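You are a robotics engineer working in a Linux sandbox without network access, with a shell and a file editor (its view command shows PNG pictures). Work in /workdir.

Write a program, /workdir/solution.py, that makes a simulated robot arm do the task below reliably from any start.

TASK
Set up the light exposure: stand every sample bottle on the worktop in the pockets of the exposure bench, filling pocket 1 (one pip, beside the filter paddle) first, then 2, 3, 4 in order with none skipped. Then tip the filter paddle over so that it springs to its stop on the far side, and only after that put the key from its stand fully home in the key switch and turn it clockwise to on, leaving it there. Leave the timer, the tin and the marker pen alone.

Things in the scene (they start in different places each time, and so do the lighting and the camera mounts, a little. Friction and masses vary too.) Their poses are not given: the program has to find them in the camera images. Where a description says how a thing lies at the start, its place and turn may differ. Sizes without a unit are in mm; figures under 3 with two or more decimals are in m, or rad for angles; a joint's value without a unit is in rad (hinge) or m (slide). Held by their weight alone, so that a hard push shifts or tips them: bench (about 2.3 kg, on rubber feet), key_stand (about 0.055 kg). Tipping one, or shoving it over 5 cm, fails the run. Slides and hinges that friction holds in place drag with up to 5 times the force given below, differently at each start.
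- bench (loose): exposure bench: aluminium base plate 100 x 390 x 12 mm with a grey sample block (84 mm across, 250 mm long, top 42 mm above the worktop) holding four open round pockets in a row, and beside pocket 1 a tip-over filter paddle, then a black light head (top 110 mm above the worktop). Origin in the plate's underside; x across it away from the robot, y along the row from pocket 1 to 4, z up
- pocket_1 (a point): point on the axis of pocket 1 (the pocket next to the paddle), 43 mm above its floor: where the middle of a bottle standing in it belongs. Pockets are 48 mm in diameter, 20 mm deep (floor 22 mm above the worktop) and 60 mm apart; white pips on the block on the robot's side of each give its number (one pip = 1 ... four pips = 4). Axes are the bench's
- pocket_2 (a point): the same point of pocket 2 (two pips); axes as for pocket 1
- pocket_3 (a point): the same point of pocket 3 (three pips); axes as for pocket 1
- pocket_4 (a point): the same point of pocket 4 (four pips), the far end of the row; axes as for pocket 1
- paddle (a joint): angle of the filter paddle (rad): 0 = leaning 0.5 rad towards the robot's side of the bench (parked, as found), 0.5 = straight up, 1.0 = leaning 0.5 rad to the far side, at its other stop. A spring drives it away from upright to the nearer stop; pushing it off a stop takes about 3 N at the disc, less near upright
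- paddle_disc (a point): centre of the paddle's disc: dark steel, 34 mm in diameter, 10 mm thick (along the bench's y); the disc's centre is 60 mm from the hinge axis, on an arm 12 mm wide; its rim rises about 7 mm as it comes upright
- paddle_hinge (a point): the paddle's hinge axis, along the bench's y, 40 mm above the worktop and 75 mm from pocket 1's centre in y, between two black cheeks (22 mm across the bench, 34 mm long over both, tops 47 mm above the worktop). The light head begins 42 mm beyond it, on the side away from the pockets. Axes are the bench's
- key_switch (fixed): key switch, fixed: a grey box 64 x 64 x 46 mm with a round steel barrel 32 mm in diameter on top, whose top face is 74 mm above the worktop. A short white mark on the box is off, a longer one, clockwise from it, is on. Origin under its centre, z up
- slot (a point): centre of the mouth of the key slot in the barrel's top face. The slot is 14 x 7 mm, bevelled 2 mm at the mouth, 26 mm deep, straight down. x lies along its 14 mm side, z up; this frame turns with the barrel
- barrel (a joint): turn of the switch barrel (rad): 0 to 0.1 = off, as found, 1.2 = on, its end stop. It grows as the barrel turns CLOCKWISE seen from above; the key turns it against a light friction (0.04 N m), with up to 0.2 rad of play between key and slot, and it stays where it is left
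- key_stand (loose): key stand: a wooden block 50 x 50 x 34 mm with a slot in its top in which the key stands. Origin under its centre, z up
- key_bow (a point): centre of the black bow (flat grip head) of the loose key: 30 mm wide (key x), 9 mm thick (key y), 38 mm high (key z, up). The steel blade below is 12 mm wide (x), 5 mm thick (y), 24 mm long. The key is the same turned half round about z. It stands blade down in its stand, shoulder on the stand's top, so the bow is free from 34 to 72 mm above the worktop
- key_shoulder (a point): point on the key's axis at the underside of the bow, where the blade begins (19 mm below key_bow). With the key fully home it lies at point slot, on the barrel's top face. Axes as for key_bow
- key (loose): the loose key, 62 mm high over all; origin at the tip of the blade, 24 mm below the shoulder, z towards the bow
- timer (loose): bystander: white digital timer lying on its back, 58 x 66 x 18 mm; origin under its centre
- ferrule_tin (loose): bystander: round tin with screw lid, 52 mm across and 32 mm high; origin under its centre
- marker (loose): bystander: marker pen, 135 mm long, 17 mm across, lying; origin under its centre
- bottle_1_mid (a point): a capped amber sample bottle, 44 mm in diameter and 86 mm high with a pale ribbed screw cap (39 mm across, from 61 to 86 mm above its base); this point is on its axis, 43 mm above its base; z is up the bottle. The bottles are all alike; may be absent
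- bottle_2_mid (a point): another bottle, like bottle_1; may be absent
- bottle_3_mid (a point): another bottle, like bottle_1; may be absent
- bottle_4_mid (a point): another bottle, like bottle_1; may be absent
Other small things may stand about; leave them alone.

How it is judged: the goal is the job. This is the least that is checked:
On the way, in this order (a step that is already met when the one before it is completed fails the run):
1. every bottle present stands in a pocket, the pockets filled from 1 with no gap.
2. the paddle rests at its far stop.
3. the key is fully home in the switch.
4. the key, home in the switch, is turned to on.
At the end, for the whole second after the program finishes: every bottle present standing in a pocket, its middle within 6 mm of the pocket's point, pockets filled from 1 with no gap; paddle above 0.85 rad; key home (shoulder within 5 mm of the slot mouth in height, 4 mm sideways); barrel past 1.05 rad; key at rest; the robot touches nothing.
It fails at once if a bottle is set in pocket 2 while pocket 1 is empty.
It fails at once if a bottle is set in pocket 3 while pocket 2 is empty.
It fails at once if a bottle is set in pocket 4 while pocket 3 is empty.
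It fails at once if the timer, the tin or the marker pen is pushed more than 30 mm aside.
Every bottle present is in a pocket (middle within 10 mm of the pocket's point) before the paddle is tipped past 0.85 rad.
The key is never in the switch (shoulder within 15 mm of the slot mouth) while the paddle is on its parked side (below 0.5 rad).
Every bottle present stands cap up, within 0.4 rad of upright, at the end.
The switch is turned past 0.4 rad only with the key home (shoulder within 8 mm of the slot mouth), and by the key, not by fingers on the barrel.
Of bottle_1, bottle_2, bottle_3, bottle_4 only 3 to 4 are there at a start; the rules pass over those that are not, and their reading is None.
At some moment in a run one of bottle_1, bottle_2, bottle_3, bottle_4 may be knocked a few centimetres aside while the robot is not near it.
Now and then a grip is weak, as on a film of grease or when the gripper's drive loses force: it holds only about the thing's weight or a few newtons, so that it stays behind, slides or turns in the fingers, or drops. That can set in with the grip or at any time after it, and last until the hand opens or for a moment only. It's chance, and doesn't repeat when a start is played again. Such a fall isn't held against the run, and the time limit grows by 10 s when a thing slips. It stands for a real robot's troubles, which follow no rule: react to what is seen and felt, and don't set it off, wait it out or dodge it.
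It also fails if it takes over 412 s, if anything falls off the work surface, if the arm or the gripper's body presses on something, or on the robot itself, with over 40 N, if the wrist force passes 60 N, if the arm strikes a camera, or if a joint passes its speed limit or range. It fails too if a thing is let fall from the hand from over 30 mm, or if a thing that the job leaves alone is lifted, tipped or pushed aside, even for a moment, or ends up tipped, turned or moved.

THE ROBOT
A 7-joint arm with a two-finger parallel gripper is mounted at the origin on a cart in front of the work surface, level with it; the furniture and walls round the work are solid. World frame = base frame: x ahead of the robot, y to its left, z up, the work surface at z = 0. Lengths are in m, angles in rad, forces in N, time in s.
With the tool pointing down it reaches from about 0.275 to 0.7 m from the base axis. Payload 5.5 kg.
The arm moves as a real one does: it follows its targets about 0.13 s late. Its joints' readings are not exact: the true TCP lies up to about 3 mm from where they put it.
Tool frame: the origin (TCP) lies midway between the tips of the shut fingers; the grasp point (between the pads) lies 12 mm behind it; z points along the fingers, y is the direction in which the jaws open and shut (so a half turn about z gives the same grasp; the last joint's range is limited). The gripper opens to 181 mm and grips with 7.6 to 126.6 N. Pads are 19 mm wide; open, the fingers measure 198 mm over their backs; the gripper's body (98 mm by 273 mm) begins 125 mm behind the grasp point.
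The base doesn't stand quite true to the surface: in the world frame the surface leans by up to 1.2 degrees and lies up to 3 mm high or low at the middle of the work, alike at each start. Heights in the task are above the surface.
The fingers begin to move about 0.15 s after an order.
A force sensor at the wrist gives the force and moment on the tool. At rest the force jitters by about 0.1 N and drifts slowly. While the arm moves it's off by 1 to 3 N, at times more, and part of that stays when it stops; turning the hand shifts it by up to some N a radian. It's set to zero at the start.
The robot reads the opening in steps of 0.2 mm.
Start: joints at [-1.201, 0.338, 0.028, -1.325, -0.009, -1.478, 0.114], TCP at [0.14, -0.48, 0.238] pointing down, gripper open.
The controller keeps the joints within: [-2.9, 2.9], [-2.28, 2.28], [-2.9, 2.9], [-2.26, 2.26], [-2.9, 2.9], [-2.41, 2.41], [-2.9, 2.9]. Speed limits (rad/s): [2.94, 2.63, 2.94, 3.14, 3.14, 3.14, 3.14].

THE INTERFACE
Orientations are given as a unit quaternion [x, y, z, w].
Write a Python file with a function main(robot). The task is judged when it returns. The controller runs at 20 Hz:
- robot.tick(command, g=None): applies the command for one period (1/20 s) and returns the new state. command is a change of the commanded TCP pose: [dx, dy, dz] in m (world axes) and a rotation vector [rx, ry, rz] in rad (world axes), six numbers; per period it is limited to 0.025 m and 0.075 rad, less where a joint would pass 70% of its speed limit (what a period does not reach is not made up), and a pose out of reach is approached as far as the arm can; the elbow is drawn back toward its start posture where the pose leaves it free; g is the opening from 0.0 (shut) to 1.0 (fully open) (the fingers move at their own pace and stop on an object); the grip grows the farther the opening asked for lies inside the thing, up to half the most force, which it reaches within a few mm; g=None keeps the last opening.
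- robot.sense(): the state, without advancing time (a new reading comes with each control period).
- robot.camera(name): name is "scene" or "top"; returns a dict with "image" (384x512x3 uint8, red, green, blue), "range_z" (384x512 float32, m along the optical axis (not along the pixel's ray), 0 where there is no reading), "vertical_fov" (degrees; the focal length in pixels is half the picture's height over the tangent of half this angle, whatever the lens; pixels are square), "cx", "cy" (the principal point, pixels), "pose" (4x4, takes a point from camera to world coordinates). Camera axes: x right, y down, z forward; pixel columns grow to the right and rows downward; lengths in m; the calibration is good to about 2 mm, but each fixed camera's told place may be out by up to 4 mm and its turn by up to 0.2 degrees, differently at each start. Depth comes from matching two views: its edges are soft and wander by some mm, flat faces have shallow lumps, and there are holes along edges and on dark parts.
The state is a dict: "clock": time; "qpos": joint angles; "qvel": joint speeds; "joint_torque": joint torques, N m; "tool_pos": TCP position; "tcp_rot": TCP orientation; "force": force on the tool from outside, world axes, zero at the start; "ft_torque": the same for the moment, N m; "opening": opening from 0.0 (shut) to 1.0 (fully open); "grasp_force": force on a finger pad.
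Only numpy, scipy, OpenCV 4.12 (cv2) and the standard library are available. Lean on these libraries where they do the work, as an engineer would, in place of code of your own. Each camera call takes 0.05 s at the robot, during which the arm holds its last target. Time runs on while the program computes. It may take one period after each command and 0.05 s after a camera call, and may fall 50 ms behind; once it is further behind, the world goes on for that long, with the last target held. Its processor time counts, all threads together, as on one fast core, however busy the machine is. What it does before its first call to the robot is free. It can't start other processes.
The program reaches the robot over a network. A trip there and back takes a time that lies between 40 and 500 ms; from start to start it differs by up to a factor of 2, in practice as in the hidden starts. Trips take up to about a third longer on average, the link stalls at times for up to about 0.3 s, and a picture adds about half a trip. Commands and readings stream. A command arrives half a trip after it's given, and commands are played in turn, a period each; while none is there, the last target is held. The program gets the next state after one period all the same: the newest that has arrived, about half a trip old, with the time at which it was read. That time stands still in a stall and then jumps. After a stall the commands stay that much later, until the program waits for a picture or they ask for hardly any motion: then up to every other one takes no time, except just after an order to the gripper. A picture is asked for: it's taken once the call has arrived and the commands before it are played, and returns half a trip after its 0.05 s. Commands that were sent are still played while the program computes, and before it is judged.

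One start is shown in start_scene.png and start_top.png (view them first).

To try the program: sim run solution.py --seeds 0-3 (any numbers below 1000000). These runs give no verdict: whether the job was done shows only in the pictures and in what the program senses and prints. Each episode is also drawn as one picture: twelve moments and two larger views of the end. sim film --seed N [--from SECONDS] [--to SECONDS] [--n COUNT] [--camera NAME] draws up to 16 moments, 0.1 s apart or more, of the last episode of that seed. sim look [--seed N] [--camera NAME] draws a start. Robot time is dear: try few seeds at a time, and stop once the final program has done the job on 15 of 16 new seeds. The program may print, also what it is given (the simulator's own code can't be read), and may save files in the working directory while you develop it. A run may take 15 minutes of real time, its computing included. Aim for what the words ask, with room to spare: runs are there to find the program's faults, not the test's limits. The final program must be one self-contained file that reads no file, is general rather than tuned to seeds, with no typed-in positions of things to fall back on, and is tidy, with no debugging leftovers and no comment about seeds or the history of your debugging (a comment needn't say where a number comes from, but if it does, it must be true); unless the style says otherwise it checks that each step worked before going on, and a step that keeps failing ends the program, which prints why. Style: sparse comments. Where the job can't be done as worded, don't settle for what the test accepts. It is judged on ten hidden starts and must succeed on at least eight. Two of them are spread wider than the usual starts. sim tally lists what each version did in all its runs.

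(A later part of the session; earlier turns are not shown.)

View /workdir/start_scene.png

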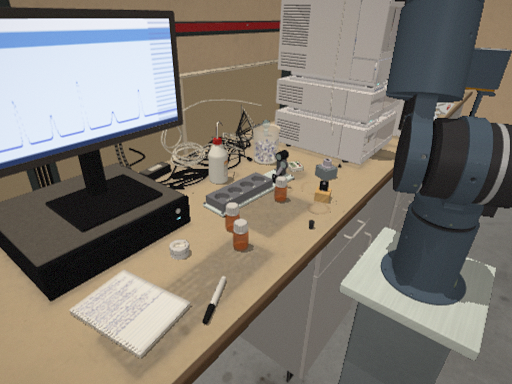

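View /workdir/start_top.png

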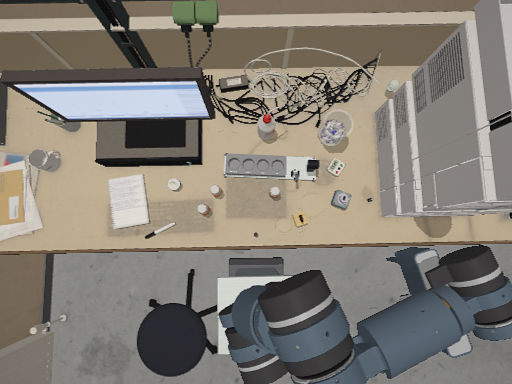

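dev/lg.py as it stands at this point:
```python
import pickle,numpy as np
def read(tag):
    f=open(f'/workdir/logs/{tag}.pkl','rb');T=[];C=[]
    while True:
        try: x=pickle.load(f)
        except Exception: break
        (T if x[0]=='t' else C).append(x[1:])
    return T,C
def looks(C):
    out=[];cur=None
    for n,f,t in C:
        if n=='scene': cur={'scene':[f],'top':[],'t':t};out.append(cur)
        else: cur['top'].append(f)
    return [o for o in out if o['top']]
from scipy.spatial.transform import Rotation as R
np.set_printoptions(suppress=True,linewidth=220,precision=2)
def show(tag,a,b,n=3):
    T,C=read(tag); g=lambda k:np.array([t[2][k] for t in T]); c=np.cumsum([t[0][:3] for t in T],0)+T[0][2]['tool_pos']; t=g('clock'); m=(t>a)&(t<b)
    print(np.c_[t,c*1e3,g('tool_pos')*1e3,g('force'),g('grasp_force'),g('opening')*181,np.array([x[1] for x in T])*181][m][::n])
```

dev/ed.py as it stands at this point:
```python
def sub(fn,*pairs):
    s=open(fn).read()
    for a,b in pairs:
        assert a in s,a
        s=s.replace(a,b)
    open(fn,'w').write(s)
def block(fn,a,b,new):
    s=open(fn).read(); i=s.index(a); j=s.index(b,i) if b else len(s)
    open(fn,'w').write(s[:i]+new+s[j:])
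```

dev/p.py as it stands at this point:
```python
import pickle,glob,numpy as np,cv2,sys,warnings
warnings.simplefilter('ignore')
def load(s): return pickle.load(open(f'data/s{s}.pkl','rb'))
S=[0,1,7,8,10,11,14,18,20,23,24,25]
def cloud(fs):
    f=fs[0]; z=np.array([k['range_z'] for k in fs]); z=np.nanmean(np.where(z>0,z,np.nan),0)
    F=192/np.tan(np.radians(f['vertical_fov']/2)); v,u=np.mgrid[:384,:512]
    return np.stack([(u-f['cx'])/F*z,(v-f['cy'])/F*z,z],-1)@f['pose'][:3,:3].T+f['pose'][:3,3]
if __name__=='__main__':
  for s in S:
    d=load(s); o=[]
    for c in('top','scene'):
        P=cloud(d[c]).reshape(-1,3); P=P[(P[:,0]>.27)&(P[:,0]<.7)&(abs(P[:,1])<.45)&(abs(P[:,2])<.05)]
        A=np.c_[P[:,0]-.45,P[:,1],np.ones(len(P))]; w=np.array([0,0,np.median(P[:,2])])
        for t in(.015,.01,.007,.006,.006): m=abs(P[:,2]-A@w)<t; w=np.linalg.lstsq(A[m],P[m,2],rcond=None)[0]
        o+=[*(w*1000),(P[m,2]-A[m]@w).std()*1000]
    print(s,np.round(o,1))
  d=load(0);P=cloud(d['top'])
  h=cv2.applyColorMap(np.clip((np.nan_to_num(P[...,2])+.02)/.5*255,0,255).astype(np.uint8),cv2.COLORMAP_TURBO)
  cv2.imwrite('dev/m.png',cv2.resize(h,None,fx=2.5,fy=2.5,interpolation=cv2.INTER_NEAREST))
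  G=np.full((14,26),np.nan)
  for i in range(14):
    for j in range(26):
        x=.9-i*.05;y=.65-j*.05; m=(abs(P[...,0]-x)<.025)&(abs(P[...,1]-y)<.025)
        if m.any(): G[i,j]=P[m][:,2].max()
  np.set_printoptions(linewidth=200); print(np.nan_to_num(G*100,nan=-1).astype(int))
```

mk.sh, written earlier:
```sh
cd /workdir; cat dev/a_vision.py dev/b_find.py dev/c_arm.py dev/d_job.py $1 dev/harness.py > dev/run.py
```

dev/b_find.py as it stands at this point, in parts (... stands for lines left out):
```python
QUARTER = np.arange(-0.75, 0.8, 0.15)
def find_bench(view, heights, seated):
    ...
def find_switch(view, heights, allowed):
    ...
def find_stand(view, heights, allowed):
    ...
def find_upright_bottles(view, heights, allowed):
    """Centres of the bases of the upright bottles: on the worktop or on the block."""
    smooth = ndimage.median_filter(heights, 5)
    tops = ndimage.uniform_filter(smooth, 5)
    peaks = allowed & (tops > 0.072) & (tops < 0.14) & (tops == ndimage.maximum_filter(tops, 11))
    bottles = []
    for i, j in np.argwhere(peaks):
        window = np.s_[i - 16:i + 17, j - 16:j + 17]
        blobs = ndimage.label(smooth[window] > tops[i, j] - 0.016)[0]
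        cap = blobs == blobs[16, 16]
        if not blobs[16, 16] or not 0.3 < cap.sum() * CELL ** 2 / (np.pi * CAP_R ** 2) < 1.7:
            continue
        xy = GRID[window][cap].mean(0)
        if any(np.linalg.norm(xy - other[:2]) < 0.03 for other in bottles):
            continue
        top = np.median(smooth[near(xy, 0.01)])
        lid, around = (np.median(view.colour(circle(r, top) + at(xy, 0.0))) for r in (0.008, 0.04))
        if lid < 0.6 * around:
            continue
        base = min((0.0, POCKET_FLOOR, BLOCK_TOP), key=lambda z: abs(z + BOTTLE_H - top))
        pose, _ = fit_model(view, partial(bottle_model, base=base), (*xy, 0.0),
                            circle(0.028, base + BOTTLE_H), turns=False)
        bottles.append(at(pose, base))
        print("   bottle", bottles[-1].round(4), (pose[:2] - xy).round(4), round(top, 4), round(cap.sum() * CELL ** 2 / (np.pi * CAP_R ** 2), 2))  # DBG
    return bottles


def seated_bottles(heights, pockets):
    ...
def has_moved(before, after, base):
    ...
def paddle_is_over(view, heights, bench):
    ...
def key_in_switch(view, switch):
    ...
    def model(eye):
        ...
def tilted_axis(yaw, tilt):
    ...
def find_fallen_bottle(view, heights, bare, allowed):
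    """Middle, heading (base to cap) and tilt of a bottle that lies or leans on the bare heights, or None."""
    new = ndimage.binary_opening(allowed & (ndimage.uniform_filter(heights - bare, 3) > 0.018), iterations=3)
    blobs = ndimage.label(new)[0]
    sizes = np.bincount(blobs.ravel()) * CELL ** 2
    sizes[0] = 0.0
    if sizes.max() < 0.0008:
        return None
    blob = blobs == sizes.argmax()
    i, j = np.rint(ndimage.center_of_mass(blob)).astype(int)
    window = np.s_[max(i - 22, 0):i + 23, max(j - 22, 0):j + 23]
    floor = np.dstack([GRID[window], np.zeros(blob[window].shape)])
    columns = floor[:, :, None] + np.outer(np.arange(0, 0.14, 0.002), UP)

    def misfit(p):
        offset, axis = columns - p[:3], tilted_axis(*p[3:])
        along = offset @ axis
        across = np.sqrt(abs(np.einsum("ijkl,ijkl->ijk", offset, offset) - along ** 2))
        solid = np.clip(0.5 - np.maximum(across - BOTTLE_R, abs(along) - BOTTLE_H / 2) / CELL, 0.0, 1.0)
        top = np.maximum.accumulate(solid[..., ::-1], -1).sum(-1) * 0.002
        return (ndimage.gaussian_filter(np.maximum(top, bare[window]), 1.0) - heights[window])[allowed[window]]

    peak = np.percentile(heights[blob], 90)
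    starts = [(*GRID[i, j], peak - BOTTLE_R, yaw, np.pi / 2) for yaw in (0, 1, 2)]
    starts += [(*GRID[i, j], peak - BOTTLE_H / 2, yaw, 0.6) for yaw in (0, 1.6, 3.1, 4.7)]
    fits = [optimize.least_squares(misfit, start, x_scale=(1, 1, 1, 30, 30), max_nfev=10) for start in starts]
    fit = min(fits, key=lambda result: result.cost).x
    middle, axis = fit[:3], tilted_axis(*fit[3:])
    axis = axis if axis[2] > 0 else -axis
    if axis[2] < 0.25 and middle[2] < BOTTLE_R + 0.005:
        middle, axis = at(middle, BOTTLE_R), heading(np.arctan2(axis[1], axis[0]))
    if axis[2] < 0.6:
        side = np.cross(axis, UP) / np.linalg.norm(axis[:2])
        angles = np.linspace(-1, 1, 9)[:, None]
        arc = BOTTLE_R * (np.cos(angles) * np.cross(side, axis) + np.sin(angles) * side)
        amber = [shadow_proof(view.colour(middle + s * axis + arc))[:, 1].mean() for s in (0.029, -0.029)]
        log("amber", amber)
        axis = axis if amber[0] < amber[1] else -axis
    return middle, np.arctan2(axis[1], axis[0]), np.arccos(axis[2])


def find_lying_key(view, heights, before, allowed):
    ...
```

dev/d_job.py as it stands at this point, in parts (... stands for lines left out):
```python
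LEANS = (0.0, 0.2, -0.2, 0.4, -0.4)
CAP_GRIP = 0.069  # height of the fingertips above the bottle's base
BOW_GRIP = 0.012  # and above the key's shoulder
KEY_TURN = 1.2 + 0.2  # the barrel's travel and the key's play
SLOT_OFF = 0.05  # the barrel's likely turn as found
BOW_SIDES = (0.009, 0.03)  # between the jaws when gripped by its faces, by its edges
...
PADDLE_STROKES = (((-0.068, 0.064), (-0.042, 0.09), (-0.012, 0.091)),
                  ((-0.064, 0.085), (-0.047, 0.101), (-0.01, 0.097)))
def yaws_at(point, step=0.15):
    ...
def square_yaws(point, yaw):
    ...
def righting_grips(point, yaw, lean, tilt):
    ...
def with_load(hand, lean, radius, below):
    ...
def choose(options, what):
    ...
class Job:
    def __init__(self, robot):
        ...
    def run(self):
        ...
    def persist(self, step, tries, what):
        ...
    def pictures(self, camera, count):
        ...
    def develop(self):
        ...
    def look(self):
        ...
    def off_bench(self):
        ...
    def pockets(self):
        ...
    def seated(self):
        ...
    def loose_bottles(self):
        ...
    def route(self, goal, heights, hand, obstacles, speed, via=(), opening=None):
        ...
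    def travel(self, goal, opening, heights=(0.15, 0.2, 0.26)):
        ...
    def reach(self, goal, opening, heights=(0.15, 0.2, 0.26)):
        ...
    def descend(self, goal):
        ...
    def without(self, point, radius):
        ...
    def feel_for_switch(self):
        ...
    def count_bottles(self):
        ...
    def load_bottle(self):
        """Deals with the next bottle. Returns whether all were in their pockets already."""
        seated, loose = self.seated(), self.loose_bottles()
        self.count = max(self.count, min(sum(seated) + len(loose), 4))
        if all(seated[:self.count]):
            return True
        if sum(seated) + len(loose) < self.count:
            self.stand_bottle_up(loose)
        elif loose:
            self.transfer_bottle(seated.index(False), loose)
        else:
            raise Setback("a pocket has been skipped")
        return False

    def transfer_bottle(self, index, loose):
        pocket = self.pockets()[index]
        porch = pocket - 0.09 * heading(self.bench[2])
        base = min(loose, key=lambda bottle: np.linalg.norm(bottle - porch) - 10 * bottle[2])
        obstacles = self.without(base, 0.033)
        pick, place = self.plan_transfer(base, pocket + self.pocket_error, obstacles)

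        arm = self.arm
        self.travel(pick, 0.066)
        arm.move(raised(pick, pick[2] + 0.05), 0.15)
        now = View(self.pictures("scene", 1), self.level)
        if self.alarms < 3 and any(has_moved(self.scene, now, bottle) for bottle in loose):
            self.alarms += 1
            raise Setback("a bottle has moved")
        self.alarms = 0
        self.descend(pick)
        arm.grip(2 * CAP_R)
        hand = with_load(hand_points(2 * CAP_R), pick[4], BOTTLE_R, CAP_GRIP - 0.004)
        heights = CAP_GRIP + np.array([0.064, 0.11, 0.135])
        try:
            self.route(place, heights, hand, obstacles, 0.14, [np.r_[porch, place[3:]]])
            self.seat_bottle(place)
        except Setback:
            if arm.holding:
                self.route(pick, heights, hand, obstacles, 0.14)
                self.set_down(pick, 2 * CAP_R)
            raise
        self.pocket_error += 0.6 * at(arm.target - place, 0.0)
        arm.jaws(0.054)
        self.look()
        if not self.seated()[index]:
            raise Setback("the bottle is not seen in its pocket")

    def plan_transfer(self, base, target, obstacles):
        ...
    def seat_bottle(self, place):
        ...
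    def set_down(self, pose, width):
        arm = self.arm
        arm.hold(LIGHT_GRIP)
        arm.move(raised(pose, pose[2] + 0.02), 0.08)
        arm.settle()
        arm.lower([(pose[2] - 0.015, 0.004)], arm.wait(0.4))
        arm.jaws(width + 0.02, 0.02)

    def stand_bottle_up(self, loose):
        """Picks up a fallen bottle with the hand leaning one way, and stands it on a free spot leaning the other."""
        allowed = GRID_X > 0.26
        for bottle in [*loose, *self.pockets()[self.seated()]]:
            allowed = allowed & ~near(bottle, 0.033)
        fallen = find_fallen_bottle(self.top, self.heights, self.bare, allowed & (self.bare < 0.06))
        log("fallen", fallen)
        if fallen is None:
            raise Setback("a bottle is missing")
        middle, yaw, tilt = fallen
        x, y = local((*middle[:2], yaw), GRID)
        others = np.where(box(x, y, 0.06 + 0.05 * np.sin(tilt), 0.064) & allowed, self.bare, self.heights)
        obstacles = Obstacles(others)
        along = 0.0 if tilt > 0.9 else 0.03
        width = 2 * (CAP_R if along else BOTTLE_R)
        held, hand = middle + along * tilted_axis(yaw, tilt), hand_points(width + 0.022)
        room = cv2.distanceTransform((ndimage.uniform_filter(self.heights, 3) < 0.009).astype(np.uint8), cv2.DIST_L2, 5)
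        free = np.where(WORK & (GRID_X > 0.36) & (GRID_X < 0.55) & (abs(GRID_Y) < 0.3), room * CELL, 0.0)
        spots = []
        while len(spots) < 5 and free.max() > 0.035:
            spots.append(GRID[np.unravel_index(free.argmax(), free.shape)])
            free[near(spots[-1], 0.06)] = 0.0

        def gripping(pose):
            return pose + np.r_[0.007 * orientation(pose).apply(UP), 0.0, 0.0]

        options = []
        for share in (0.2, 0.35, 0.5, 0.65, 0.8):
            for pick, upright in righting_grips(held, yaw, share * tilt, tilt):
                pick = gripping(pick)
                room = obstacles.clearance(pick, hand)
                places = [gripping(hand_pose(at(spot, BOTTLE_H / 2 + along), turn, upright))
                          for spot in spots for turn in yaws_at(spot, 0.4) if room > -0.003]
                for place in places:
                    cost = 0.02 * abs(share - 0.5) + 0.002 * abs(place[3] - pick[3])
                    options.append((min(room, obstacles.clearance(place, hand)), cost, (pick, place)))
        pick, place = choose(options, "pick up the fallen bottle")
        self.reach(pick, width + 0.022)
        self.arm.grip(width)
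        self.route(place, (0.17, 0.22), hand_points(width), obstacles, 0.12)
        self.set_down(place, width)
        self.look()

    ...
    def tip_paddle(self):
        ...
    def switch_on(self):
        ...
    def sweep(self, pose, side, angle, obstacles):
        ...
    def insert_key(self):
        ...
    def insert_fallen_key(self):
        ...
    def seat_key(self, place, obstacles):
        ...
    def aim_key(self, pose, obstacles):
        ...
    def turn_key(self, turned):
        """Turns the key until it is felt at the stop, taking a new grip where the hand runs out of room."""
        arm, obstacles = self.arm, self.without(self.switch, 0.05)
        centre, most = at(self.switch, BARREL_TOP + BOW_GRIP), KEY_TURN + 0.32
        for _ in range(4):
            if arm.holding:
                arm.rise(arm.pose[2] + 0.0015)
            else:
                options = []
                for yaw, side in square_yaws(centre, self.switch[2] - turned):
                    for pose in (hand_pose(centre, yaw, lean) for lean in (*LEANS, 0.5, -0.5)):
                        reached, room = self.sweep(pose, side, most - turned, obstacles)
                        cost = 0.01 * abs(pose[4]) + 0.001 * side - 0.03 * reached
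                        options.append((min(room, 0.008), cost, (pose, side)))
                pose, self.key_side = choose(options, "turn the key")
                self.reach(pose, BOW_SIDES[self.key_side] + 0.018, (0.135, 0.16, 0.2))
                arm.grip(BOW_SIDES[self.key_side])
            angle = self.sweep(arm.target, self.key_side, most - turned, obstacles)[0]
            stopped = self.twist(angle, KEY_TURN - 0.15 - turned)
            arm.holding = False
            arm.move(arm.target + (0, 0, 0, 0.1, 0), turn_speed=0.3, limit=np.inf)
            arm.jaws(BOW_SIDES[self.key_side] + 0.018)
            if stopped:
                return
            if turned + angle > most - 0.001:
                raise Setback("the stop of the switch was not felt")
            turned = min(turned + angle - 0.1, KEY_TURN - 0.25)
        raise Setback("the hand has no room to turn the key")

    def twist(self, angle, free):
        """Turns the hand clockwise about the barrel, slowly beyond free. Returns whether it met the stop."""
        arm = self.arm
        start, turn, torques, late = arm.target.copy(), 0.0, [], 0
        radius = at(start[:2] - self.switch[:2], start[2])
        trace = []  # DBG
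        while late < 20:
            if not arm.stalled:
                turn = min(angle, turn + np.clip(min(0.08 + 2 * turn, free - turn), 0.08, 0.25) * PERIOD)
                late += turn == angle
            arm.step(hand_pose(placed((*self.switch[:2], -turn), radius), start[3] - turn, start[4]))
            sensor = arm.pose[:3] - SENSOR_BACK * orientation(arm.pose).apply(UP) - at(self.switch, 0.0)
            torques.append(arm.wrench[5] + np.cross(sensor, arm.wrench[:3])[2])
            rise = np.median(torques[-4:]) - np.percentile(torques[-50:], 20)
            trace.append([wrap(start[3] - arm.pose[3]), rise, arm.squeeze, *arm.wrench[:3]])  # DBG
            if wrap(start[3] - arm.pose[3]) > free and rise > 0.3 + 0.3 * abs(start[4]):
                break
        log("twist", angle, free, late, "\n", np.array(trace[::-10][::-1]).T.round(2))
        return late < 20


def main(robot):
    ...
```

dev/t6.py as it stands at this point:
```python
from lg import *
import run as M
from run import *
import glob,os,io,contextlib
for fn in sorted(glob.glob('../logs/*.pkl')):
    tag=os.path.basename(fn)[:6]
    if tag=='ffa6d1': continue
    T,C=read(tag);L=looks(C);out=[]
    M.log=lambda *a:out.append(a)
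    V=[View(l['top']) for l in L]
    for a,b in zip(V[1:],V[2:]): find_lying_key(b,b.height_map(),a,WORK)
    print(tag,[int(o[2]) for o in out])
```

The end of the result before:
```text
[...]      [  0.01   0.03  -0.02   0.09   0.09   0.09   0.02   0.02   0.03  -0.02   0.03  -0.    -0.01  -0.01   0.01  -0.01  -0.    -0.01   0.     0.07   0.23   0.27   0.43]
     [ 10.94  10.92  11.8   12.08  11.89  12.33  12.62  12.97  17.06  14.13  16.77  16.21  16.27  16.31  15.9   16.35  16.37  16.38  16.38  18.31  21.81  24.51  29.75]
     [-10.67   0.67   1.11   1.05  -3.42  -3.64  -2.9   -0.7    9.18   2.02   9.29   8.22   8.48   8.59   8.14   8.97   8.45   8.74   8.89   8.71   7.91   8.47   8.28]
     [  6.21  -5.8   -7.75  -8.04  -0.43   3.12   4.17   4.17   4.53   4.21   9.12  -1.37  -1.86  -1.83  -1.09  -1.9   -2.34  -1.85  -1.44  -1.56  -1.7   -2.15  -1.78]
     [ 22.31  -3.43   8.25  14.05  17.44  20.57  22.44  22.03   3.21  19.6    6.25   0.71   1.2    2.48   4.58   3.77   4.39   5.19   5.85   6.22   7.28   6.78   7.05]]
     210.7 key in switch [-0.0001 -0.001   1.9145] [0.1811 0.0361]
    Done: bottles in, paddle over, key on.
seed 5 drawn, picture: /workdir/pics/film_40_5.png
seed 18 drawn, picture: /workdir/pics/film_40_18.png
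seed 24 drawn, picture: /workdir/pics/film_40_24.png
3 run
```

```bash
cd /workdir/dev; python3 - <<'E'
from lg import *
from run import *
T,C=read('c6904e');L=looks(C);o=[]
for l in L:
    v=View(l['top']);H=v.height_map()
    a=cv2.resize(v.plan(.08)[::-1,::-1,::-1][60:200,130:330].astype('u1'),None,fx=4,fy=4,interpolation=2)
    h=cv2.resize(cv2.applyColorMap(np.clip(H*2200,0,255).astype('u1'),cv2.COLORMAP_TURBO)[::-1,::-1][60:200,130:330],None,fx=4,fy=4,interpolation=0)
    o.append(np.hstack([a,h]))
cv2.imwrite('m.png',np.vstack(o))
E
```

View /workdir/dev/m.png

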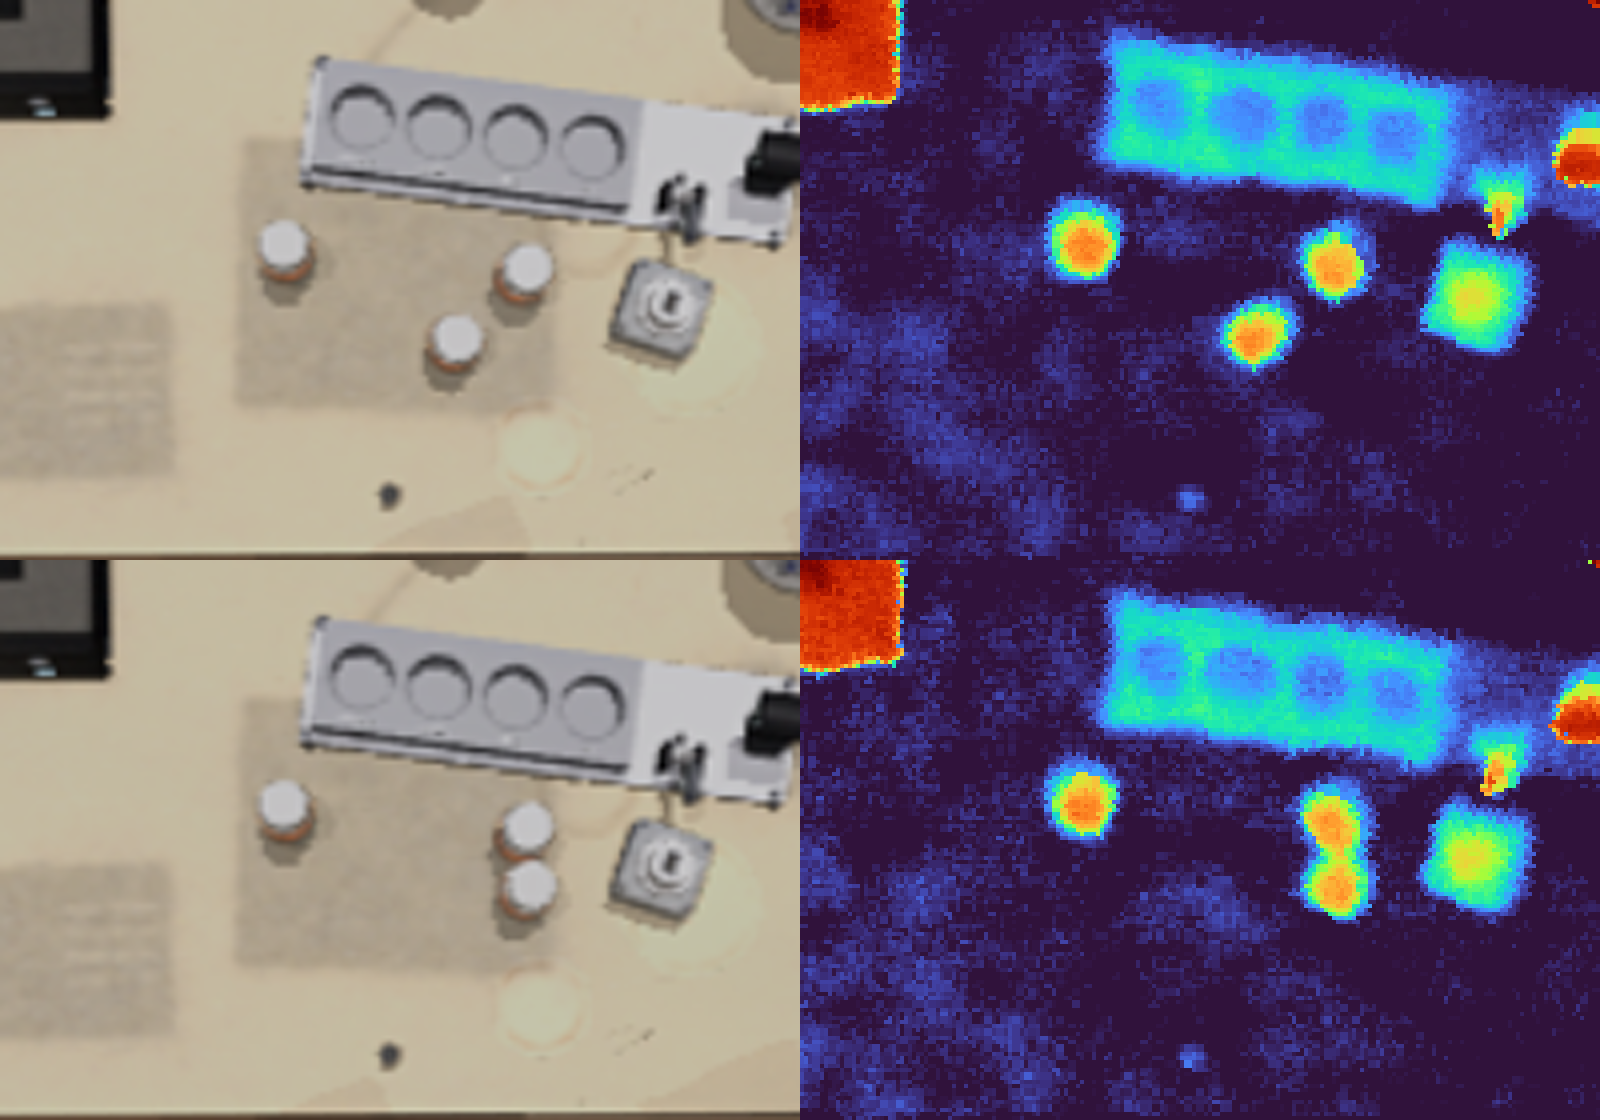

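```bash
cd /workdir; python3 - <<'E'
import sys; sys.path.insert(0,'dev')
from ed import *
block('dev/b_find.py',"    smooth = ndimage.median_filter(heights, 5)","        base = min(",'''    smooth = ndimage.median_filter(heights, 5)
    tops = ndimage.gaussian_filter(smooth, 2.5)
    peaks = allowed & (tops > 0.06) & (tops < 0.14) & (tops == ndimage.maximum_filter(tops, 9))
    bottles = []
    for xy in GRID[peaks][np.argsort(-tops[peaks])]:
        for _ in range(2):
            xy = GRID[near(xy, 0.021) & (smooth > smooth[near(xy, 0.012)].max() - 0.02)].mean(0)
        top = np.median(smooth[near(xy, 0.009)])
        filled = np.mean(smooth[near(xy, 0.014)] > top - 0.016)
        free = np.mean(smooth[near(xy, 0.035) & ~near(xy, 0.029)] < top - 0.02)
        lid, around = (np.median(view.colour(circle(r, top) + at(xy, 0.0))) for r in (0.008, 0.04))
        print("   cand", xy.round(3), np.round([top, filled, free, lid / around], 3))  # DBG
        if top < 0.074 or filled < 0.65 or free < 0.55 or lid < 0.65 * around:
            continue
        if any(np.linalg.norm(xy - other[:2]) < 0.032 for other in bottles):
            continue
''')
s=open('dev/b_find.py').read(); import re
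s=re.sub(r'        print\("   bottle".*\n','        print("   bottle", bottles[-1].round(4), (pose[:2] - xy).round(4))  # DBG\n',s); open('dev/b_find.py','w').write(s)
sub('dev/b_find.py',("    fits = [optimize.least_squares(misfit, start, x_scale=(1, 1, 1, 30, 30), max_nfev=10) for start in starts]\n",
"""    leeway = np.array([0.025, 0.025, 0.025, 3.0, 1.0])
    fits = [optimize.least_squares(misfit, start, bounds=(start - leeway, start + leeway), x_scale=leeway, max_nfev=12)
            for start in starts]
"""))
sub('dev/d_job.py',("self.without(base, 0.033)","self.without(base, 0.027)"),
("""        if sum(seated) + len(loose) < self.count:
            self.stand_bottle_up(loose)
        elif loose:
            self.transfer_bottle(seated.index(False), loose)
        else:
            raise Setback("a pocket has been skipped")
""","""        allowed = (GRID_X > 0.26) & (self.bare < 0.06)
        for bottle in [*loose, *self.pockets()[seated]]:
            allowed &= ~near(bottle, 0.033)
        fallen = sum(seated) + len(loose) < self.count and find_fallen_bottle(self.top, self.heights, self.bare, allowed)
        log("fallen", fallen)
        if fallen and (not loose or box(*local(self.bench, fallen[0]), 0.16, 0.32)):
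            self.stand_bottle_up(*fallen, allowed)
        elif loose:
            self.transfer_bottle(seated.index(False), loose)
        else:
            raise Setback("a bottle is missing or in the wrong pocket")
"""),("def stand_bottle_up(self, loose):","def stand_bottle_up(self, middle, yaw, tilt, allowed):"),
("turned + angle - 0.1, KEY","turned + angle - 0.06, KEY"),("(0, 0, 0, 0.1, 0), turn_speed","(0, 0, 0, 0.08, 0), turn_speed"),
("            if wrap(start[3] - arm.pose[3]) > free and rise > 0.3 + 0.3 * abs(start[4]):","            blocked = rise > 0.3 + 0.3 * abs(start[4]) or arm.squeeze > squeeze + 14.0\n            if blocked and wrap(start[3] - arm.pose[3]) > free:"),
("start, turn, torques, late = arm.target.copy(), 0.0, [], 0","start, squeeze, turn, torques, late = arm.target.copy(), arm.squeeze, 0.0, [], 0"))
block('dev/d_job.py',"        allowed = GRID_X > 0.26\n","        x, y = local((*middle","")
sub('dev/d_job.py',("        fallen = sum(seated) + len(loose) < self.count and find_fallen_bottle(self.top, self.heights, self.bare, allowed)\n","        missing = sum(seated) + len(loose) < self.count\n        fallen = missing and find_fallen_bottle(self.top, self.heights, self.bare, allowed)\n"))
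E
sh dev/mk.sh; cd dev; cat > t7.py <<'E'
from lg import *
from p import load,S
import run as M
from run import *
import glob,os,io,contextlib
M.log=lambda *a:0
cases=[(str(s),[load(s)]) for s in S]
for fn in sorted(glob.glob('../logs/*.pkl')):
    tag=os.path.basename(fn)[:6]
    if tag!='ffa6d1': cases.append((tag,looks(read(tag)[1])))
acc=[];rej=[];sh=[]
for tag,L in cases:
    j=Job.__new__(Job);n=[]
    for k,l in enumerate(L):
        j.top=View(l['top']);j.heights=j.top.height_map()
        if k==0: j.bench=find_bench(j.top,j.heights,[False]*4);j.switch=find_switch(j.top,j.heights,j.off_bench());j.count=0
        b=io.StringIO()
        with contextlib.redirect_stdout(b): lo=j.loose_bottles()
        ls=b.getvalue().splitlines()
        for i,x in enumerate(ls):
            v=[float(t) for t in x.replace('[',' ').replace(']',' ').split()[1:]]
            if 'cand' in x: (acc if i+1<len(ls) and 'bottle' in ls[i+1] else rej).append(v)
            else: sh.append(v[3:])
        n.append((len(lo),int(sum(j.seated()))))
        if k==0: bare=np.where(np.any([near(q,.04) for q in lo],0),0,j.heights)
        if tag=='b503c7' and k==2:
            al=(GRID_X>.26)&(bare<.06)
            for q in lo: al&=~near(q,.033)
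            print(find_fallen_bottle(j.top,j.heights,bare,al))
    print(tag,n)
np.set_printoptions(precision=3)
acc=np.array(acc);print(acc.min(0),acc.max(0),abs(np.array(sh)).max(0));rej=np.array(rej);print(rej[rej[:,2]>.066][::2])
E
python3 t7.py
```

```text
0 [(4, 0)]
1 [(3, 0)]
7 [(4, 0)]
8 [(4, 0)]
10 [(3, 0)]
11 [(4, 0)]
14 [(4, 0)]
18 [(4, 0)]
20 [(4, 0)]
23 [(4, 0)]
24 [(3, 0)]
25 [(4, 0)]
2208d7 [(3, 0), (2, 1), (1, 2), (0, 3), (0, 3), (0, 3)]
310d2d [(3, 0), (2, 1), (1, 2), (0, 3), (0, 3), (0, 3)]
322147 [(4, 0), (3, 1), (2, 2), (1, 3), (0, 4), (3, 1), (4, 0), (4, 0), (3, 1), (3, 1), (4, 0)]
568a7d [(4, 0), (4, 0), (3, 1), (2, 2), (1, 3), (0, 4), (0, 4), (0, 4), (0, 4)]
68a019 [(4, 0), (4, 0), (4, 0), (4, 0)]
9624ba [(4, 0), (3, 1), (2, 2), (1, 3), (0, 4), (0, 4), (0, 4)]
a74b63 [(4, 0), (3, 1), (2, 2), (1, 3), (0, 4), (0, 4), (0, 4)]
(array([0.48, 0.03, 0.02]), np.float64(-1.5161757467460293), np.float64(1.5707963267948966))
b503c7 [(4, 0), (4, 0), (3, 0), (4, 0), (3, 1), (2, 2), (1, 3), (0, 4), (0, 4), (0, 4)]
b9e98a [(3, 0), (3, 0), (3, 0), (3, 0)]
c6904e [(3, 0), (3, 0)]
da0cc0 [(4, 0), (3, 1), (2, 2), (1, 3), (0, 4), (0, 4), (0, 4)]
dafe7e [(4, 0), (4, 0), (3, 1), (2, 2), (1, 3), (0, 4), (0, 4), (0, 4)]
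fa0747 [(3, 0), (2, 1), (1, 2), (0, 3), (0, 3), (0, 3)]
[ 0.3  -0.17  0.08  0.81  0.9   0.87] [0.66 0.39 0.11 1.   1.   1.77] [0.01 0.01]
[[ 0.65  0.28  0.1   1.    0.26  2.1 ]
 [ 0.64  0.33  0.1   1.    0.26  2.49]
 [ 0.64  0.24  0.1   1.    0.52  1.11]
 [ 0.65  0.27  0.1   1.    0.26  1.9 ]
 [ 0.65  0.27  0.1   1.    0.22  1.86]
 [ 0.64  0.26  0.1   1.    0.27  1.36]
 [ 0.65  0.27  0.1   1.    0.26  1.39]
 [ 0.65  0.34  0.11  1.    0.19  3.81]
 [ 0.65  0.26  0.1   1.    0.24  2.45]
 [ 0.64  0.36  0.11  1.    0.19  3.71]
 [ 0.64  0.36  0.1   1.    0.25  3.44]
 [ 0.64  0.36  0.1   1.    0.2   3.7 ]
 [ 0.64  0.36  0.1   1.    0.23  3.43]
 [ 0.64  0.32  0.1   1.    0.22  2.81]
 [ 0.64  0.32  0.1   1.    0.22  2.74]
 [ 0.65  0.32  0.1   1.    0.15  3.49]
 [ 0.63 -0.05  0.08  0.59  1.    0.65]]
```

```bash
cd /workdir && grep -n "0.55" dev/b_find.py; cat dev/a_vision.py dev/b_find.py
```

```bash
cd /workdir && cat dev/c_arm.py
```

```bash
cd /workdir && cat dev/d_job.py
```

```text
48:        if top < 0.074 or filled < 0.65 or free < 0.55 or lid < 0.65 * around:
"""Sets up the light exposure: bottles into the pockets, paddle over, key in and turned on.

All poses are in the worktop frame (the base frame levelled on the worktop), in m and rad.
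"""
from functools import partial

import cv2
import numpy as np
from scipy import ndimage, optimize
from scipy.spatial.transform import Rotation

cv2.setNumThreads(1)

UP = np.array([0.0, 0.0, 1.0])
MIDDLE = np.array([0.45, 0.0, 0.0])  # of the arm's reach, where the worktop is taken to be at z = 0
BOTTLE_R, BOTTLE_H, CAP_R, CAP_BASE = 0.022, 0.086, 0.0195, 0.061
BLOCK_TOP, POCKET_FLOOR = 0.042, 0.022
POCKET_Y = (-0.09, -0.03, 0.03, 0.09)  # from the centre of the sample block
HINGE_X, HINGE_Y = -0.029, POCKET_Y[0] - 0.075
BARREL_R, BARREL_TOP, STAND_TOP, BLADE, BOW_H = 0.016, 0.074, 0.034, 0.024, 0.038

CELL = 0.003
GRID_X, GRID_Y = np.meshgrid(np.arange(0.21, 0.87, CELL), np.arange(-0.69, 0.69, CELL), indexing="ij")
GRID = np.stack([GRID_X, GRID_Y], -1)
WORK = (GRID_X > 0.27) & (abs(GRID_Y) < 0.6) & (np.hypot(GRID_X, GRID_Y) < 0.74)


class Failure(Exception):
    """The job cannot go on."""


class Setback(Exception):
    """A step went wrong and is worth another try."""


def heading(yaw):
    return np.array([np.cos(yaw), np.sin(yaw), 0.0])


def wrap(angle, period=2 * np.pi):
    return (angle + period / 2) % period - period / 2


def at(xy, z):
    return np.array([xy[0], xy[1], z])


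def placed(pose, points):
    """Points of a thing standing at pose = (x, y, yaw)."""
    return Rotation.from_euler("z", pose[2]).apply(points) + at(pose, 0.0)


def local(pose, xy):
    c, s = np.cos(pose[2]), np.sin(pose[2])
    dx, dy = xy[..., 0] - pose[0], xy[..., 1] - pose[1]
    return c * dx + s * dy, c * dy - s * dx


def near(xy, radius):
    return np.hypot(GRID_X - xy[0], GRID_Y - xy[1]) < radius


# ---------------------------------------------------------------- pictures

class View:
    """The mean of a few frames from one camera, with its point cloud."""

    def __init__(self, frames, level=Rotation.identity(), offset=0.0):
        first = frames[0]
        self.image = np.mean([f["image"] for f in frames], 0, dtype=np.float32)
        ranges = np.array([f["range_z"] for f in frames])
        count = (ranges > 0).sum(0)
        self.depth = np.where(count > 0, ranges.sum(0) / np.maximum(count, 1), np.nan)
        self.focal = self.depth.shape[0] / 2 / np.tan(np.radians(first["vertical_fov"]) / 2)
        self.centre = np.array([first["cx"], first["cy"]])
        self.axes = level.as_matrix() @ first["pose"][:3, :3]
        self.eye = level.apply(first["pose"][:3, 3] - MIDDLE) + MIDDLE + offset
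        v, u = np.indices(self.depth.shape)
        rays = np.stack([u - first["cx"], v - first["cy"], np.full(u.shape, self.focal)], -1) / self.focal
        rays = rays @ self.axes.T
        self.slope, height = worktop_plane(self.eye + rays * self.depth[..., None])
        self.depth *= self.eye[2] / (self.eye[2] - height)  # the depth scale is off; the worktop is z = 0
        self.cloud = self.eye + rays * self.depth[..., None]

    def project(self, points):
        p = (points - self.eye) @ self.axes
        return p[..., :2] / p[..., 2:] * self.focal + self.centre

    def colour(self, points):
        uv = self.project(np.asarray(points)).astype(np.float32)
        out = cv2.remap(self.image, uv.reshape(-1, uv.shape[-2], 2), None, cv2.INTER_LINEAR)
        return out.reshape(*uv.shape[:-1], 3)

    def plan(self, z):
        """The picture laid on the grid at height z."""
        return self.colour(np.dstack([GRID, np.full(GRID_X.shape, z)]))

    def height_map(self):
        """Highest point in each grid cell; what is hidden takes the nearest height seen."""
        p = self.cloud[np.isfinite(self.depth)]
        index = np.rint((p[:, :2] - GRID[0, 0]) / CELL).astype(int)
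        ok = ((index >= 0) & (index < GRID_X.shape)).all(1)
        top = np.full(GRID_X.shape, -np.inf, np.float32)
        np.maximum.at(top, tuple(index[ok].T), p[ok, 2].astype(np.float32))
        nearest = ndimage.distance_transform_edt(np.isinf(top), return_distances=False, return_indices=True)
        return top[tuple(nearest)]


def worktop_plane(cloud):
    """Slope of the worktop and its height at the middle of the work."""
    p = cloud[::2, ::2].reshape(-1, 3)
    p = p[(p[:, 0] > 0.28) & (p[:, 0] < 0.7) & (abs(p[:, 1]) < 0.45) & (abs(p[:, 2]) < 0.05)]
    a = np.c_[p[:, :2] - MIDDLE[:2], np.ones(len(p))]
    plane = np.array([0.0, 0.0, np.median(p[:, 2])])
    for band in (0.015, 0.01, 0.007, 0.006, 0.006):
        on = abs(p[:, 2] - a @ plane) < band
        plane = np.linalg.lstsq(a[on], p[on, 2], rcond=None)[0]
    return plane[:2], plane[2]


def match_heights(heights, shape, size, yaws, allowed):
    """Poses (x, y, yaw) where the heights are like shape(x, y): their rms error for each cell."""
    n = int(size / CELL)
    offsets = np.stack(np.mgrid[-n:n + 1, -n:n + 1] * CELL, -1)
    source = np.pad(np.clip(heights, 0.0, 0.13), n, mode="edge")
    errors = []
    for yaw in yaws:
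        model = shape(*local((0, 0, yaw), offsets)).astype(np.float32)
        known = np.isfinite(model).astype(np.float32)
        model = np.nan_to_num(model)
        square = cv2.matchTemplate(source, model, cv2.TM_SQDIFF, mask=known) / known.sum()
        errors.append(np.sqrt(abs(square)))
    return np.where(allowed, np.min(errors, 0), np.inf), np.asarray(yaws)[np.argmin(errors, 0)]


def best_match(errors, yaws):
    cell = np.unravel_index(errors.argmin(), errors.shape)
    return np.array([*GRID[cell], yaws[cell]]), errors[cell]


def box(x, y, width, length):
    return (abs(x) < width / 2) & (abs(y) < length / 2)


def bench_shape(x, y, seated):
    gaps = [np.hypot(x, y - p) for p in POCKET_Y]
    areas = [gap < (0.03 if full else 0.021) for gap, full in zip(gaps, seated)]
    return np.select(areas + [box(x, y, 0.084, 0.25), box(x, y + 0.23, 0.03, 0.03), box(x, y, 0.12, 0.28)],
                     [*np.where(seated, np.nan, POCKET_FLOOR), BLOCK_TOP, 0.105, 0.008], np.nan)


def switch_shape(x, y):
    return np.select([np.hypot(x, y) < 0.015, box(x, y, 0.062, 0.062), box(x, y, 0.072, 0.072),
                      box(x, y, 0.09, 0.09)], [0.07, 0.047, np.nan, 0.0], np.nan)


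def stand_shape(x, y):
    return np.select([np.hypot(x, y) < 0.015, box(x, y, 0.048, 0.048), box(x, y, 0.058, 0.058),
                      box(x, y, 0.076, 0.076)], [np.nan, STAND_TOP, np.nan, 0.0], np.nan)


# Models for the fine fit are lists of flat faces, far ones first; each face gets a colour of its own.

def circle(radius, z, y=0.0, n=24):
    a = np.arange(n) * 2 * np.pi / n
    return np.c_[radius * np.cos(a), y + radius * np.sin(a), np.full(n, z)]


def rectangle(width, length, z, y=0.0):
    return np.array([[sx * width / 2, y + sy * length / 2, z] for sx, sy in ((1, 1), (-1, 1), (-1, -1), (1, -1))])


def prism(top, bottom, eye, sides=4):
    """The sides that face the eye, then the top."""
    step = len(top) // sides
    faces = []
    for i in range(sides):
        edge = top[np.arange(i * step, (i + 1) * step + 1) % len(top)]
        outward = np.cross(np.diff(edge, axis=0), UP)
        if (np.sum(outward * (eye - edge[1:]), 1) > 0).any():
            faces.append(np.vstack([edge, edge[::-1] * (1, 1, 0) + bottom * UP]))
    return faces + [top]


def ground(z, sectors, y=0.0):
    rim = circle(0.3, z, y, sectors)
    return [np.array([(0, y, z), a, b]) for a, b in zip(rim, np.roll(rim, 1, 0))]


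def bottle_model(eye, base):
    return (ground(base, 8) + prism(circle(BOTTLE_R, base + 0.057), base, eye)
            + prism(circle(CAP_R, base + BOTTLE_H), base + CAP_BASE, eye, 6))


def switch_model(eye):
    return (ground(0.0, 8) + prism(rectangle(0.064, 0.064, 0.046), 0.0, eye)
            + prism(circle(0.021, 0.052), 0.046, eye) + prism(circle(BARREL_R, BARREL_TOP), 0.052, eye)
            + [rectangle(0.016, 0.009, BARREL_TOP)])


def bow_model(eye, shoulder):
    """The bow's outline as one face."""
    top = rectangle(0.03, 0.009, shoulder + BOW_H)
    corners = np.vstack([top, top - BOW_H * UP])
    seen = (corners - eye)[:, :2] / (corners - eye)[:, 2:]
    return [corners[cv2.convexHull(seen.astype(np.float32), returnPoints=False)[:, 0]]]


def stand_model(eye):
    return ground(0.0, 8) + prism(rectangle(0.05, 0.05, STAND_TOP), 0.0, eye) + bow_model(eye, STAND_TOP)


def lying_key_model(eye):
    """Origin at the middle of the bow, x from the blade to the bow."""
    blade = rectangle(BLADE, 0.012, 0.006) - ((BOW_H + BLADE) / 2, 0.0, 0.0)
    return ground(0.0, 4) + [blade, rectangle(BOW_H, 0.03, 0.007)]


def bench_model(eye, seated):
    faces = ground(0.0, 12) + prism(rectangle(0.1, 0.39, 0.012, -0.06), 0.0, eye)
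    faces += prism(rectangle(0.084, 0.25, BLOCK_TOP), 0.012, eye)
    for y in POCKET_Y:
        rim = circle(0.024, BLOCK_TOP, y)
        floor = circle(0.024, POCKET_FLOOR, y)
        floor += (eye - floor) * (BLOCK_TOP - POCKET_FLOOR) / (eye[2] - POCKET_FLOOR)
        _, seen = cv2.intersectConvexConvex(*(1000 * p[:, :2].astype(np.float32) for p in (rim, floor)))
        faces += [rim, np.c_[seen[:, 0] / 1000, np.full(len(seen), BLOCK_TOP)]]
    for y in np.array(POCKET_Y)[seated]:
        faces += prism(circle(BOTTLE_R, POCKET_FLOOR + 0.057, y), BLOCK_TOP, eye, 2)
        faces += prism(circle(CAP_R, POCKET_FLOOR + BOTTLE_H, y), POCKET_FLOOR + CAP_BASE, eye, 2)
    return faces


def shadow_proof(rgb):
    """Colours as brightness, given little weight, and two ratios that a shadow hardly changes."""
    r, g, b = np.moveaxis(np.log(rgb + 10.0), -1, 0)
    return np.stack([25 * (r + g + b), 150 * (r - b), 100 * (2 * g - r - b)], -1)


def fit_model(view, model, pose, outline, turns=True, colouring=np.asarray):
    """Refines pose = (x, y, yaw) by drawing the model and comparing it with the picture inside outline."""
    fine = 8
    pose = np.array(pose, float)
    for _ in range(2):
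        faces = model(at(local(pose, view.eye), view.eye[2]))
        corners, splits = np.vstack(faces), np.cumsum([len(f) for f in faces])[:-1]
        border = np.rint(view.project(placed(pose, outline))).astype(np.int32)
        u, v, w, h = np.add(cv2.boundingRect(border), (-1, -1, 2, 2))
        inside = cv2.fillPoly(np.zeros((h, w), np.uint8), [(border - (u, v)).astype(np.int32)], 1).ravel() > 0
        seen = colouring(view.image[v:v + h, u:u + w].reshape(-1, 3)[inside])
        rows, columns = np.indices((h * fine, w * fine)) // fine
        slots = (rows * w + columns) * len(faces)
        scale = np.array([0.001, 0.001, 0.001 / np.linalg.norm(outline[:, :2], axis=1).mean()])

        def misfit(step):
            moved = pose + np.append(step, 0.0)[:3] * scale
            uv = (view.project(placed(moved, corners)) - (u, v) + 0.5) * fine - 0.5
            labels = np.zeros(slots.shape, np.uint8)
            for i, face in enumerate(np.split(np.rint(uv * 16).astype(np.int32), splits)):
                cv2.fillPoly(labels, [face], i, shift=4)
            cover = np.bincount((slots + labels).ravel(), minlength=h * w * len(faces)) / fine ** 2
            cover = cv2.GaussianBlur(cover.reshape(h, w, -1), (3, 3), 0.45).reshape(h * w, -1)[inside]
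            centred = seen - seen.mean(0)
            colours = np.linalg.solve(cover.T @ cover + 0.05 * np.eye(len(faces)), cover.T @ centred)
            return (cover @ colours - centred).ravel()

        unit = np.eye(3 if turns else 2)
        result = optimize.least_squares(
            misfit, 0 * unit[0], lambda s: np.transpose([misfit(s + d) - misfit(s - d) for d in 0.5 * unit]),
            loss="soft_l1", f_scale=8.0, x_scale=3.0, xtol=0.01, ftol=1e-3, max_nfev=10)
        pose = pose + np.append(result.x, 0.0)[:3] * scale
    return pose, result.cost / len(seen)


def fit_square(view, model, pose, outline):
    """As fit_model, for a square thing that carries an oblong one."""
    fits = [fit_model(view, model, pose + (0, 0, turn), outline, colouring=shadow_proof) for turn in (0.0, np.pi / 2)]
    pose = min(fits, key=lambda fit: fit[1])[0]
    return np.array([*pose[:2], wrap(pose[2], np.pi)])


# ---------------------------------------------------------------- finding things

QUARTER = np.arange(-0.75, 0.8, 0.15)


def find_bench(view, heights, seated):
    pose, error = best_match(*match_heights(heights, partial(bench_shape, seated=seated), 0.26,
                                            np.arange(-1.3, 1.31, 0.08), WORK))
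    if error > 0.022:
        raise Failure("the bench was not found")
    return fit_model(view, partial(bench_model, seated=seated), pose, rectangle(0.104, 0.275, BLOCK_TOP))[0]


def find_switch(view, heights, allowed):
    pose, error = best_match(*match_heights(heights, switch_shape, 0.065, QUARTER, allowed))
    if error > 0.018:
        raise Failure("the key switch was not found")
    return fit_square(view, switch_model, pose, rectangle(0.08, 0.08, 0.046))


def find_stand(view, heights, allowed):
    """Pose of the stand with the key in it, or None."""
    grey = [view.plan(z).mean(-1) for z in (0.06, STAND_TOP)]
    bow = ndimage.uniform_filter(grey[0], 3) < 0.65 * ndimage.uniform_filter(grey[1], 15)
    allowed = allowed & ndimage.binary_dilation(bow, iterations=2)
    pose, error = best_match(*match_heights(heights, stand_shape, 0.055, QUARTER, allowed))
    if error > 0.015:
        return None
    return fit_square(view, stand_model, pose, rectangle(0.064, 0.064, STAND_TOP))


def find_upright_bottles(view, heights, allowed):
    """Centres of the bases of the upright bottles: on the worktop or on the block."""
    smooth = ndimage.median_filter(heights, 5)
    tops = ndimage.gaussian_filter(smooth, 2.5)
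    peaks = allowed & (tops > 0.06) & (tops < 0.14) & (tops == ndimage.maximum_filter(tops, 9))
    bottles = []
    for xy in GRID[peaks][np.argsort(-tops[peaks])]:
        for _ in range(2):
            xy = GRID[near(xy, 0.021) & (smooth > smooth[near(xy, 0.012)].max() - 0.02)].mean(0)
        top = np.median(smooth[near(xy, 0.009)])
        filled = np.mean(smooth[near(xy, 0.014)] > top - 0.016)
        free = np.mean(smooth[near(xy, 0.035) & ~near(xy, 0.029)] < top - 0.02)
        lid, around = (np.median(view.colour(circle(r, top) + at(xy, 0.0))) for r in (0.008, 0.04))
        print("   cand", xy.round(3), np.round([top, filled, free, lid / around], 3))  # DBG
        if top < 0.074 or filled < 0.65 or free < 0.55 or lid < 0.65 * around:
            continue
        if any(np.linalg.norm(xy - other[:2]) < 0.032 for other in bottles):
            continue
        base = min((0.0, POCKET_FLOOR, BLOCK_TOP), key=lambda z: abs(z + BOTTLE_H - top))
        pose, _ = fit_model(view, partial(bottle_model, base=base), (*xy, 0.0),
                            circle(0.028, base + BOTTLE_H), turns=False)
        bottles.append(at(pose, base))
        print("   bottle", bottles[-1].round(4), (pose[:2] - xy).round(4))  # DBG
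    return bottles


def seated_bottles(heights, pockets):
    tops = [np.median(heights[near(pocket, 0.012)]) for pocket in pockets]
    return [abs(top - POCKET_FLOOR - BOTTLE_H + 0.002) < 0.009 for top in tops]


def has_moved(before, after, base):
    """Whether the bottle at base has left the place it had in the earlier view."""
    x, y, z = np.moveaxis(before.cloud - base, -1, 0)
    unhidden = after.cloud[..., 2] < base[2] + 0.095
    change = (after.depth - before.depth)[(np.hypot(x, y) < 0.032) & (z > 0.025) & (z < 0.095) & unhidden]
    return len(change) > 20 and np.mean(abs(change) > 0.015) > 0.2


def paddle_is_over(view, heights, bench):
    """The disc shows at the far stop by its height, or as a dark strip over the bright plate."""
    parked, over = (np.percentile(heights[near(placed(bench, (HINGE_X + x, HINGE_Y, 0.0)), 0.012)], 75)
                    for x in (-0.03, 0.03))
    left, disc, right = (view.colour(placed(bench, [(HINGE_X + x, HINGE_Y + y, 0.1) for x in (0.021, 0.037)])).mean()
                         for y in (0.016, 0.0, -0.016))
    log("paddle", parked, over, disc / min(left, right))
    return parked < 0.06 and (over > 0.06 or disc < 0.7 * min(left, right))


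def key_in_switch(view, switch):
    """Yaw of the key if it is seen in the switch, else None."""
    top = BARREL_TOP + BOW_H

    def model(eye):
        return ground(BARREL_TOP, 6) + bow_model(eye, BARREL_TOP)

    outline = circle(0.024, top - 0.015)
    pose, _ = min((fit_model(view, model, (*switch[:2], yaw), outline) for yaw in np.arange(4) * np.pi / 4),
                  key=lambda fit: fit[1])
    ends = view.colour(placed(pose, [(x, 0.0, top - 0.015) for x in (-0.011, 0.011)])).mean(-1)
    lid = np.median(view.colour(placed(switch, circle(0.026, 0.046))))
    log("key in switch", pose - switch, ends / lid)
    if np.linalg.norm(pose[:2] - switch[:2]) < 0.006 and ends.max() < 0.72 * lid:
        return pose[2]
    return None


def tilted_axis(yaw, tilt):
    return np.sin(tilt) * heading(yaw) + np.cos(tilt) * UP


def find_fallen_bottle(view, heights, bare, allowed):
    """Middle, heading (base to cap) and tilt of a bottle that lies or leans on the bare heights, or None."""
    new = ndimage.binary_opening(allowed & (ndimage.uniform_filter(heights - bare, 3) > 0.018), iterations=3)
    blobs = ndimage.label(new)[0]
    sizes = np.bincount(blobs.ravel()) * CELL ** 2
    sizes[0] = 0.0
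    if sizes.max() < 0.0008:
        return None
    blob = blobs == sizes.argmax()
    i, j = np.rint(ndimage.center_of_mass(blob)).astype(int)
    window = np.s_[max(i - 22, 0):i + 23, max(j - 22, 0):j + 23]
    floor = np.dstack([GRID[window], np.zeros(blob[window].shape)])
    columns = floor[:, :, None] + np.outer(np.arange(0, 0.14, 0.002), UP)

    def misfit(p):
        offset, axis = columns - p[:3], tilted_axis(*p[3:])
        along = offset @ axis
        across = np.sqrt(abs(np.einsum("ijkl,ijkl->ijk", offset, offset) - along ** 2))
        solid = np.clip(0.5 - np.maximum(across - BOTTLE_R, abs(along) - BOTTLE_H / 2) / CELL, 0.0, 1.0)
        top = np.maximum.accumulate(solid[..., ::-1], -1).sum(-1) * 0.002
        return (ndimage.gaussian_filter(np.maximum(top, bare[window]), 1.0) - heights[window])[allowed[window]]

    peak = np.percentile(heights[blob], 90)
    starts = [(*GRID[i, j], peak - BOTTLE_R, yaw, np.pi / 2) for yaw in (0, 1, 2)]
    starts += [(*GRID[i, j], peak - BOTTLE_H / 2, yaw, 0.6) for yaw in (0, 1.6, 3.1, 4.7)]
    leeway = np.array([0.025, 0.025, 0.025, 3.0, 1.0])
    fits = [optimize.least_squares(misfit, start, bounds=(start - leeway, start + leeway), x_scale=leeway, max_nfev=12)
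            for start in starts]
    fit = min(fits, key=lambda result: result.cost).x
    middle, axis = fit[:3], tilted_axis(*fit[3:])
    axis = axis if axis[2] > 0 else -axis
    if axis[2] < 0.25 and middle[2] < BOTTLE_R + 0.005:
        middle, axis = at(middle, BOTTLE_R), heading(np.arctan2(axis[1], axis[0]))
    if axis[2] < 0.6:
        side = np.cross(axis, UP) / np.linalg.norm(axis[:2])
        angles = np.linspace(-1, 1, 9)[:, None]
        arc = BOTTLE_R * (np.cos(angles) * np.cross(side, axis) + np.sin(angles) * side)
        amber = [shadow_proof(view.colour(middle + s * axis + arc))[:, 1].mean() for s in (0.029, -0.029)]
        log("amber", amber)
        axis = axis if amber[0] < amber[1] else -axis
    return middle, np.arctan2(axis[1], axis[0]), np.arccos(axis[2])


def find_lying_key(view, heights, before, allowed):
    """Pose of the key's bow if it lies flat on the worktop where nothing lay in the view before, else None."""
    darker = (shadow_proof(before.plan(0.007)) - shadow_proof(view.plan(0.007)))[..., :2].sum(-1)
    score = ndimage.uniform_filter(darker, 9) - ndimage.uniform_filter(darker, 29)
    score[~allowed | (ndimage.uniform_filter(heights, 7) > 0.018)] = 0.0
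    xy = GRID[np.unravel_index(score.argmax(), score.shape)]
    log("lying key", xy, score.max())
    if score.max() < 35:
        return None
    fits = [fit_model(view, lying_key_model, (*xy, yaw), circle(0.048, 0.007), colouring=shadow_proof)
            for yaw in np.arange(12) * np.pi / 6]
    return min(fits, key=lambda fit: fit[1])[0]
```

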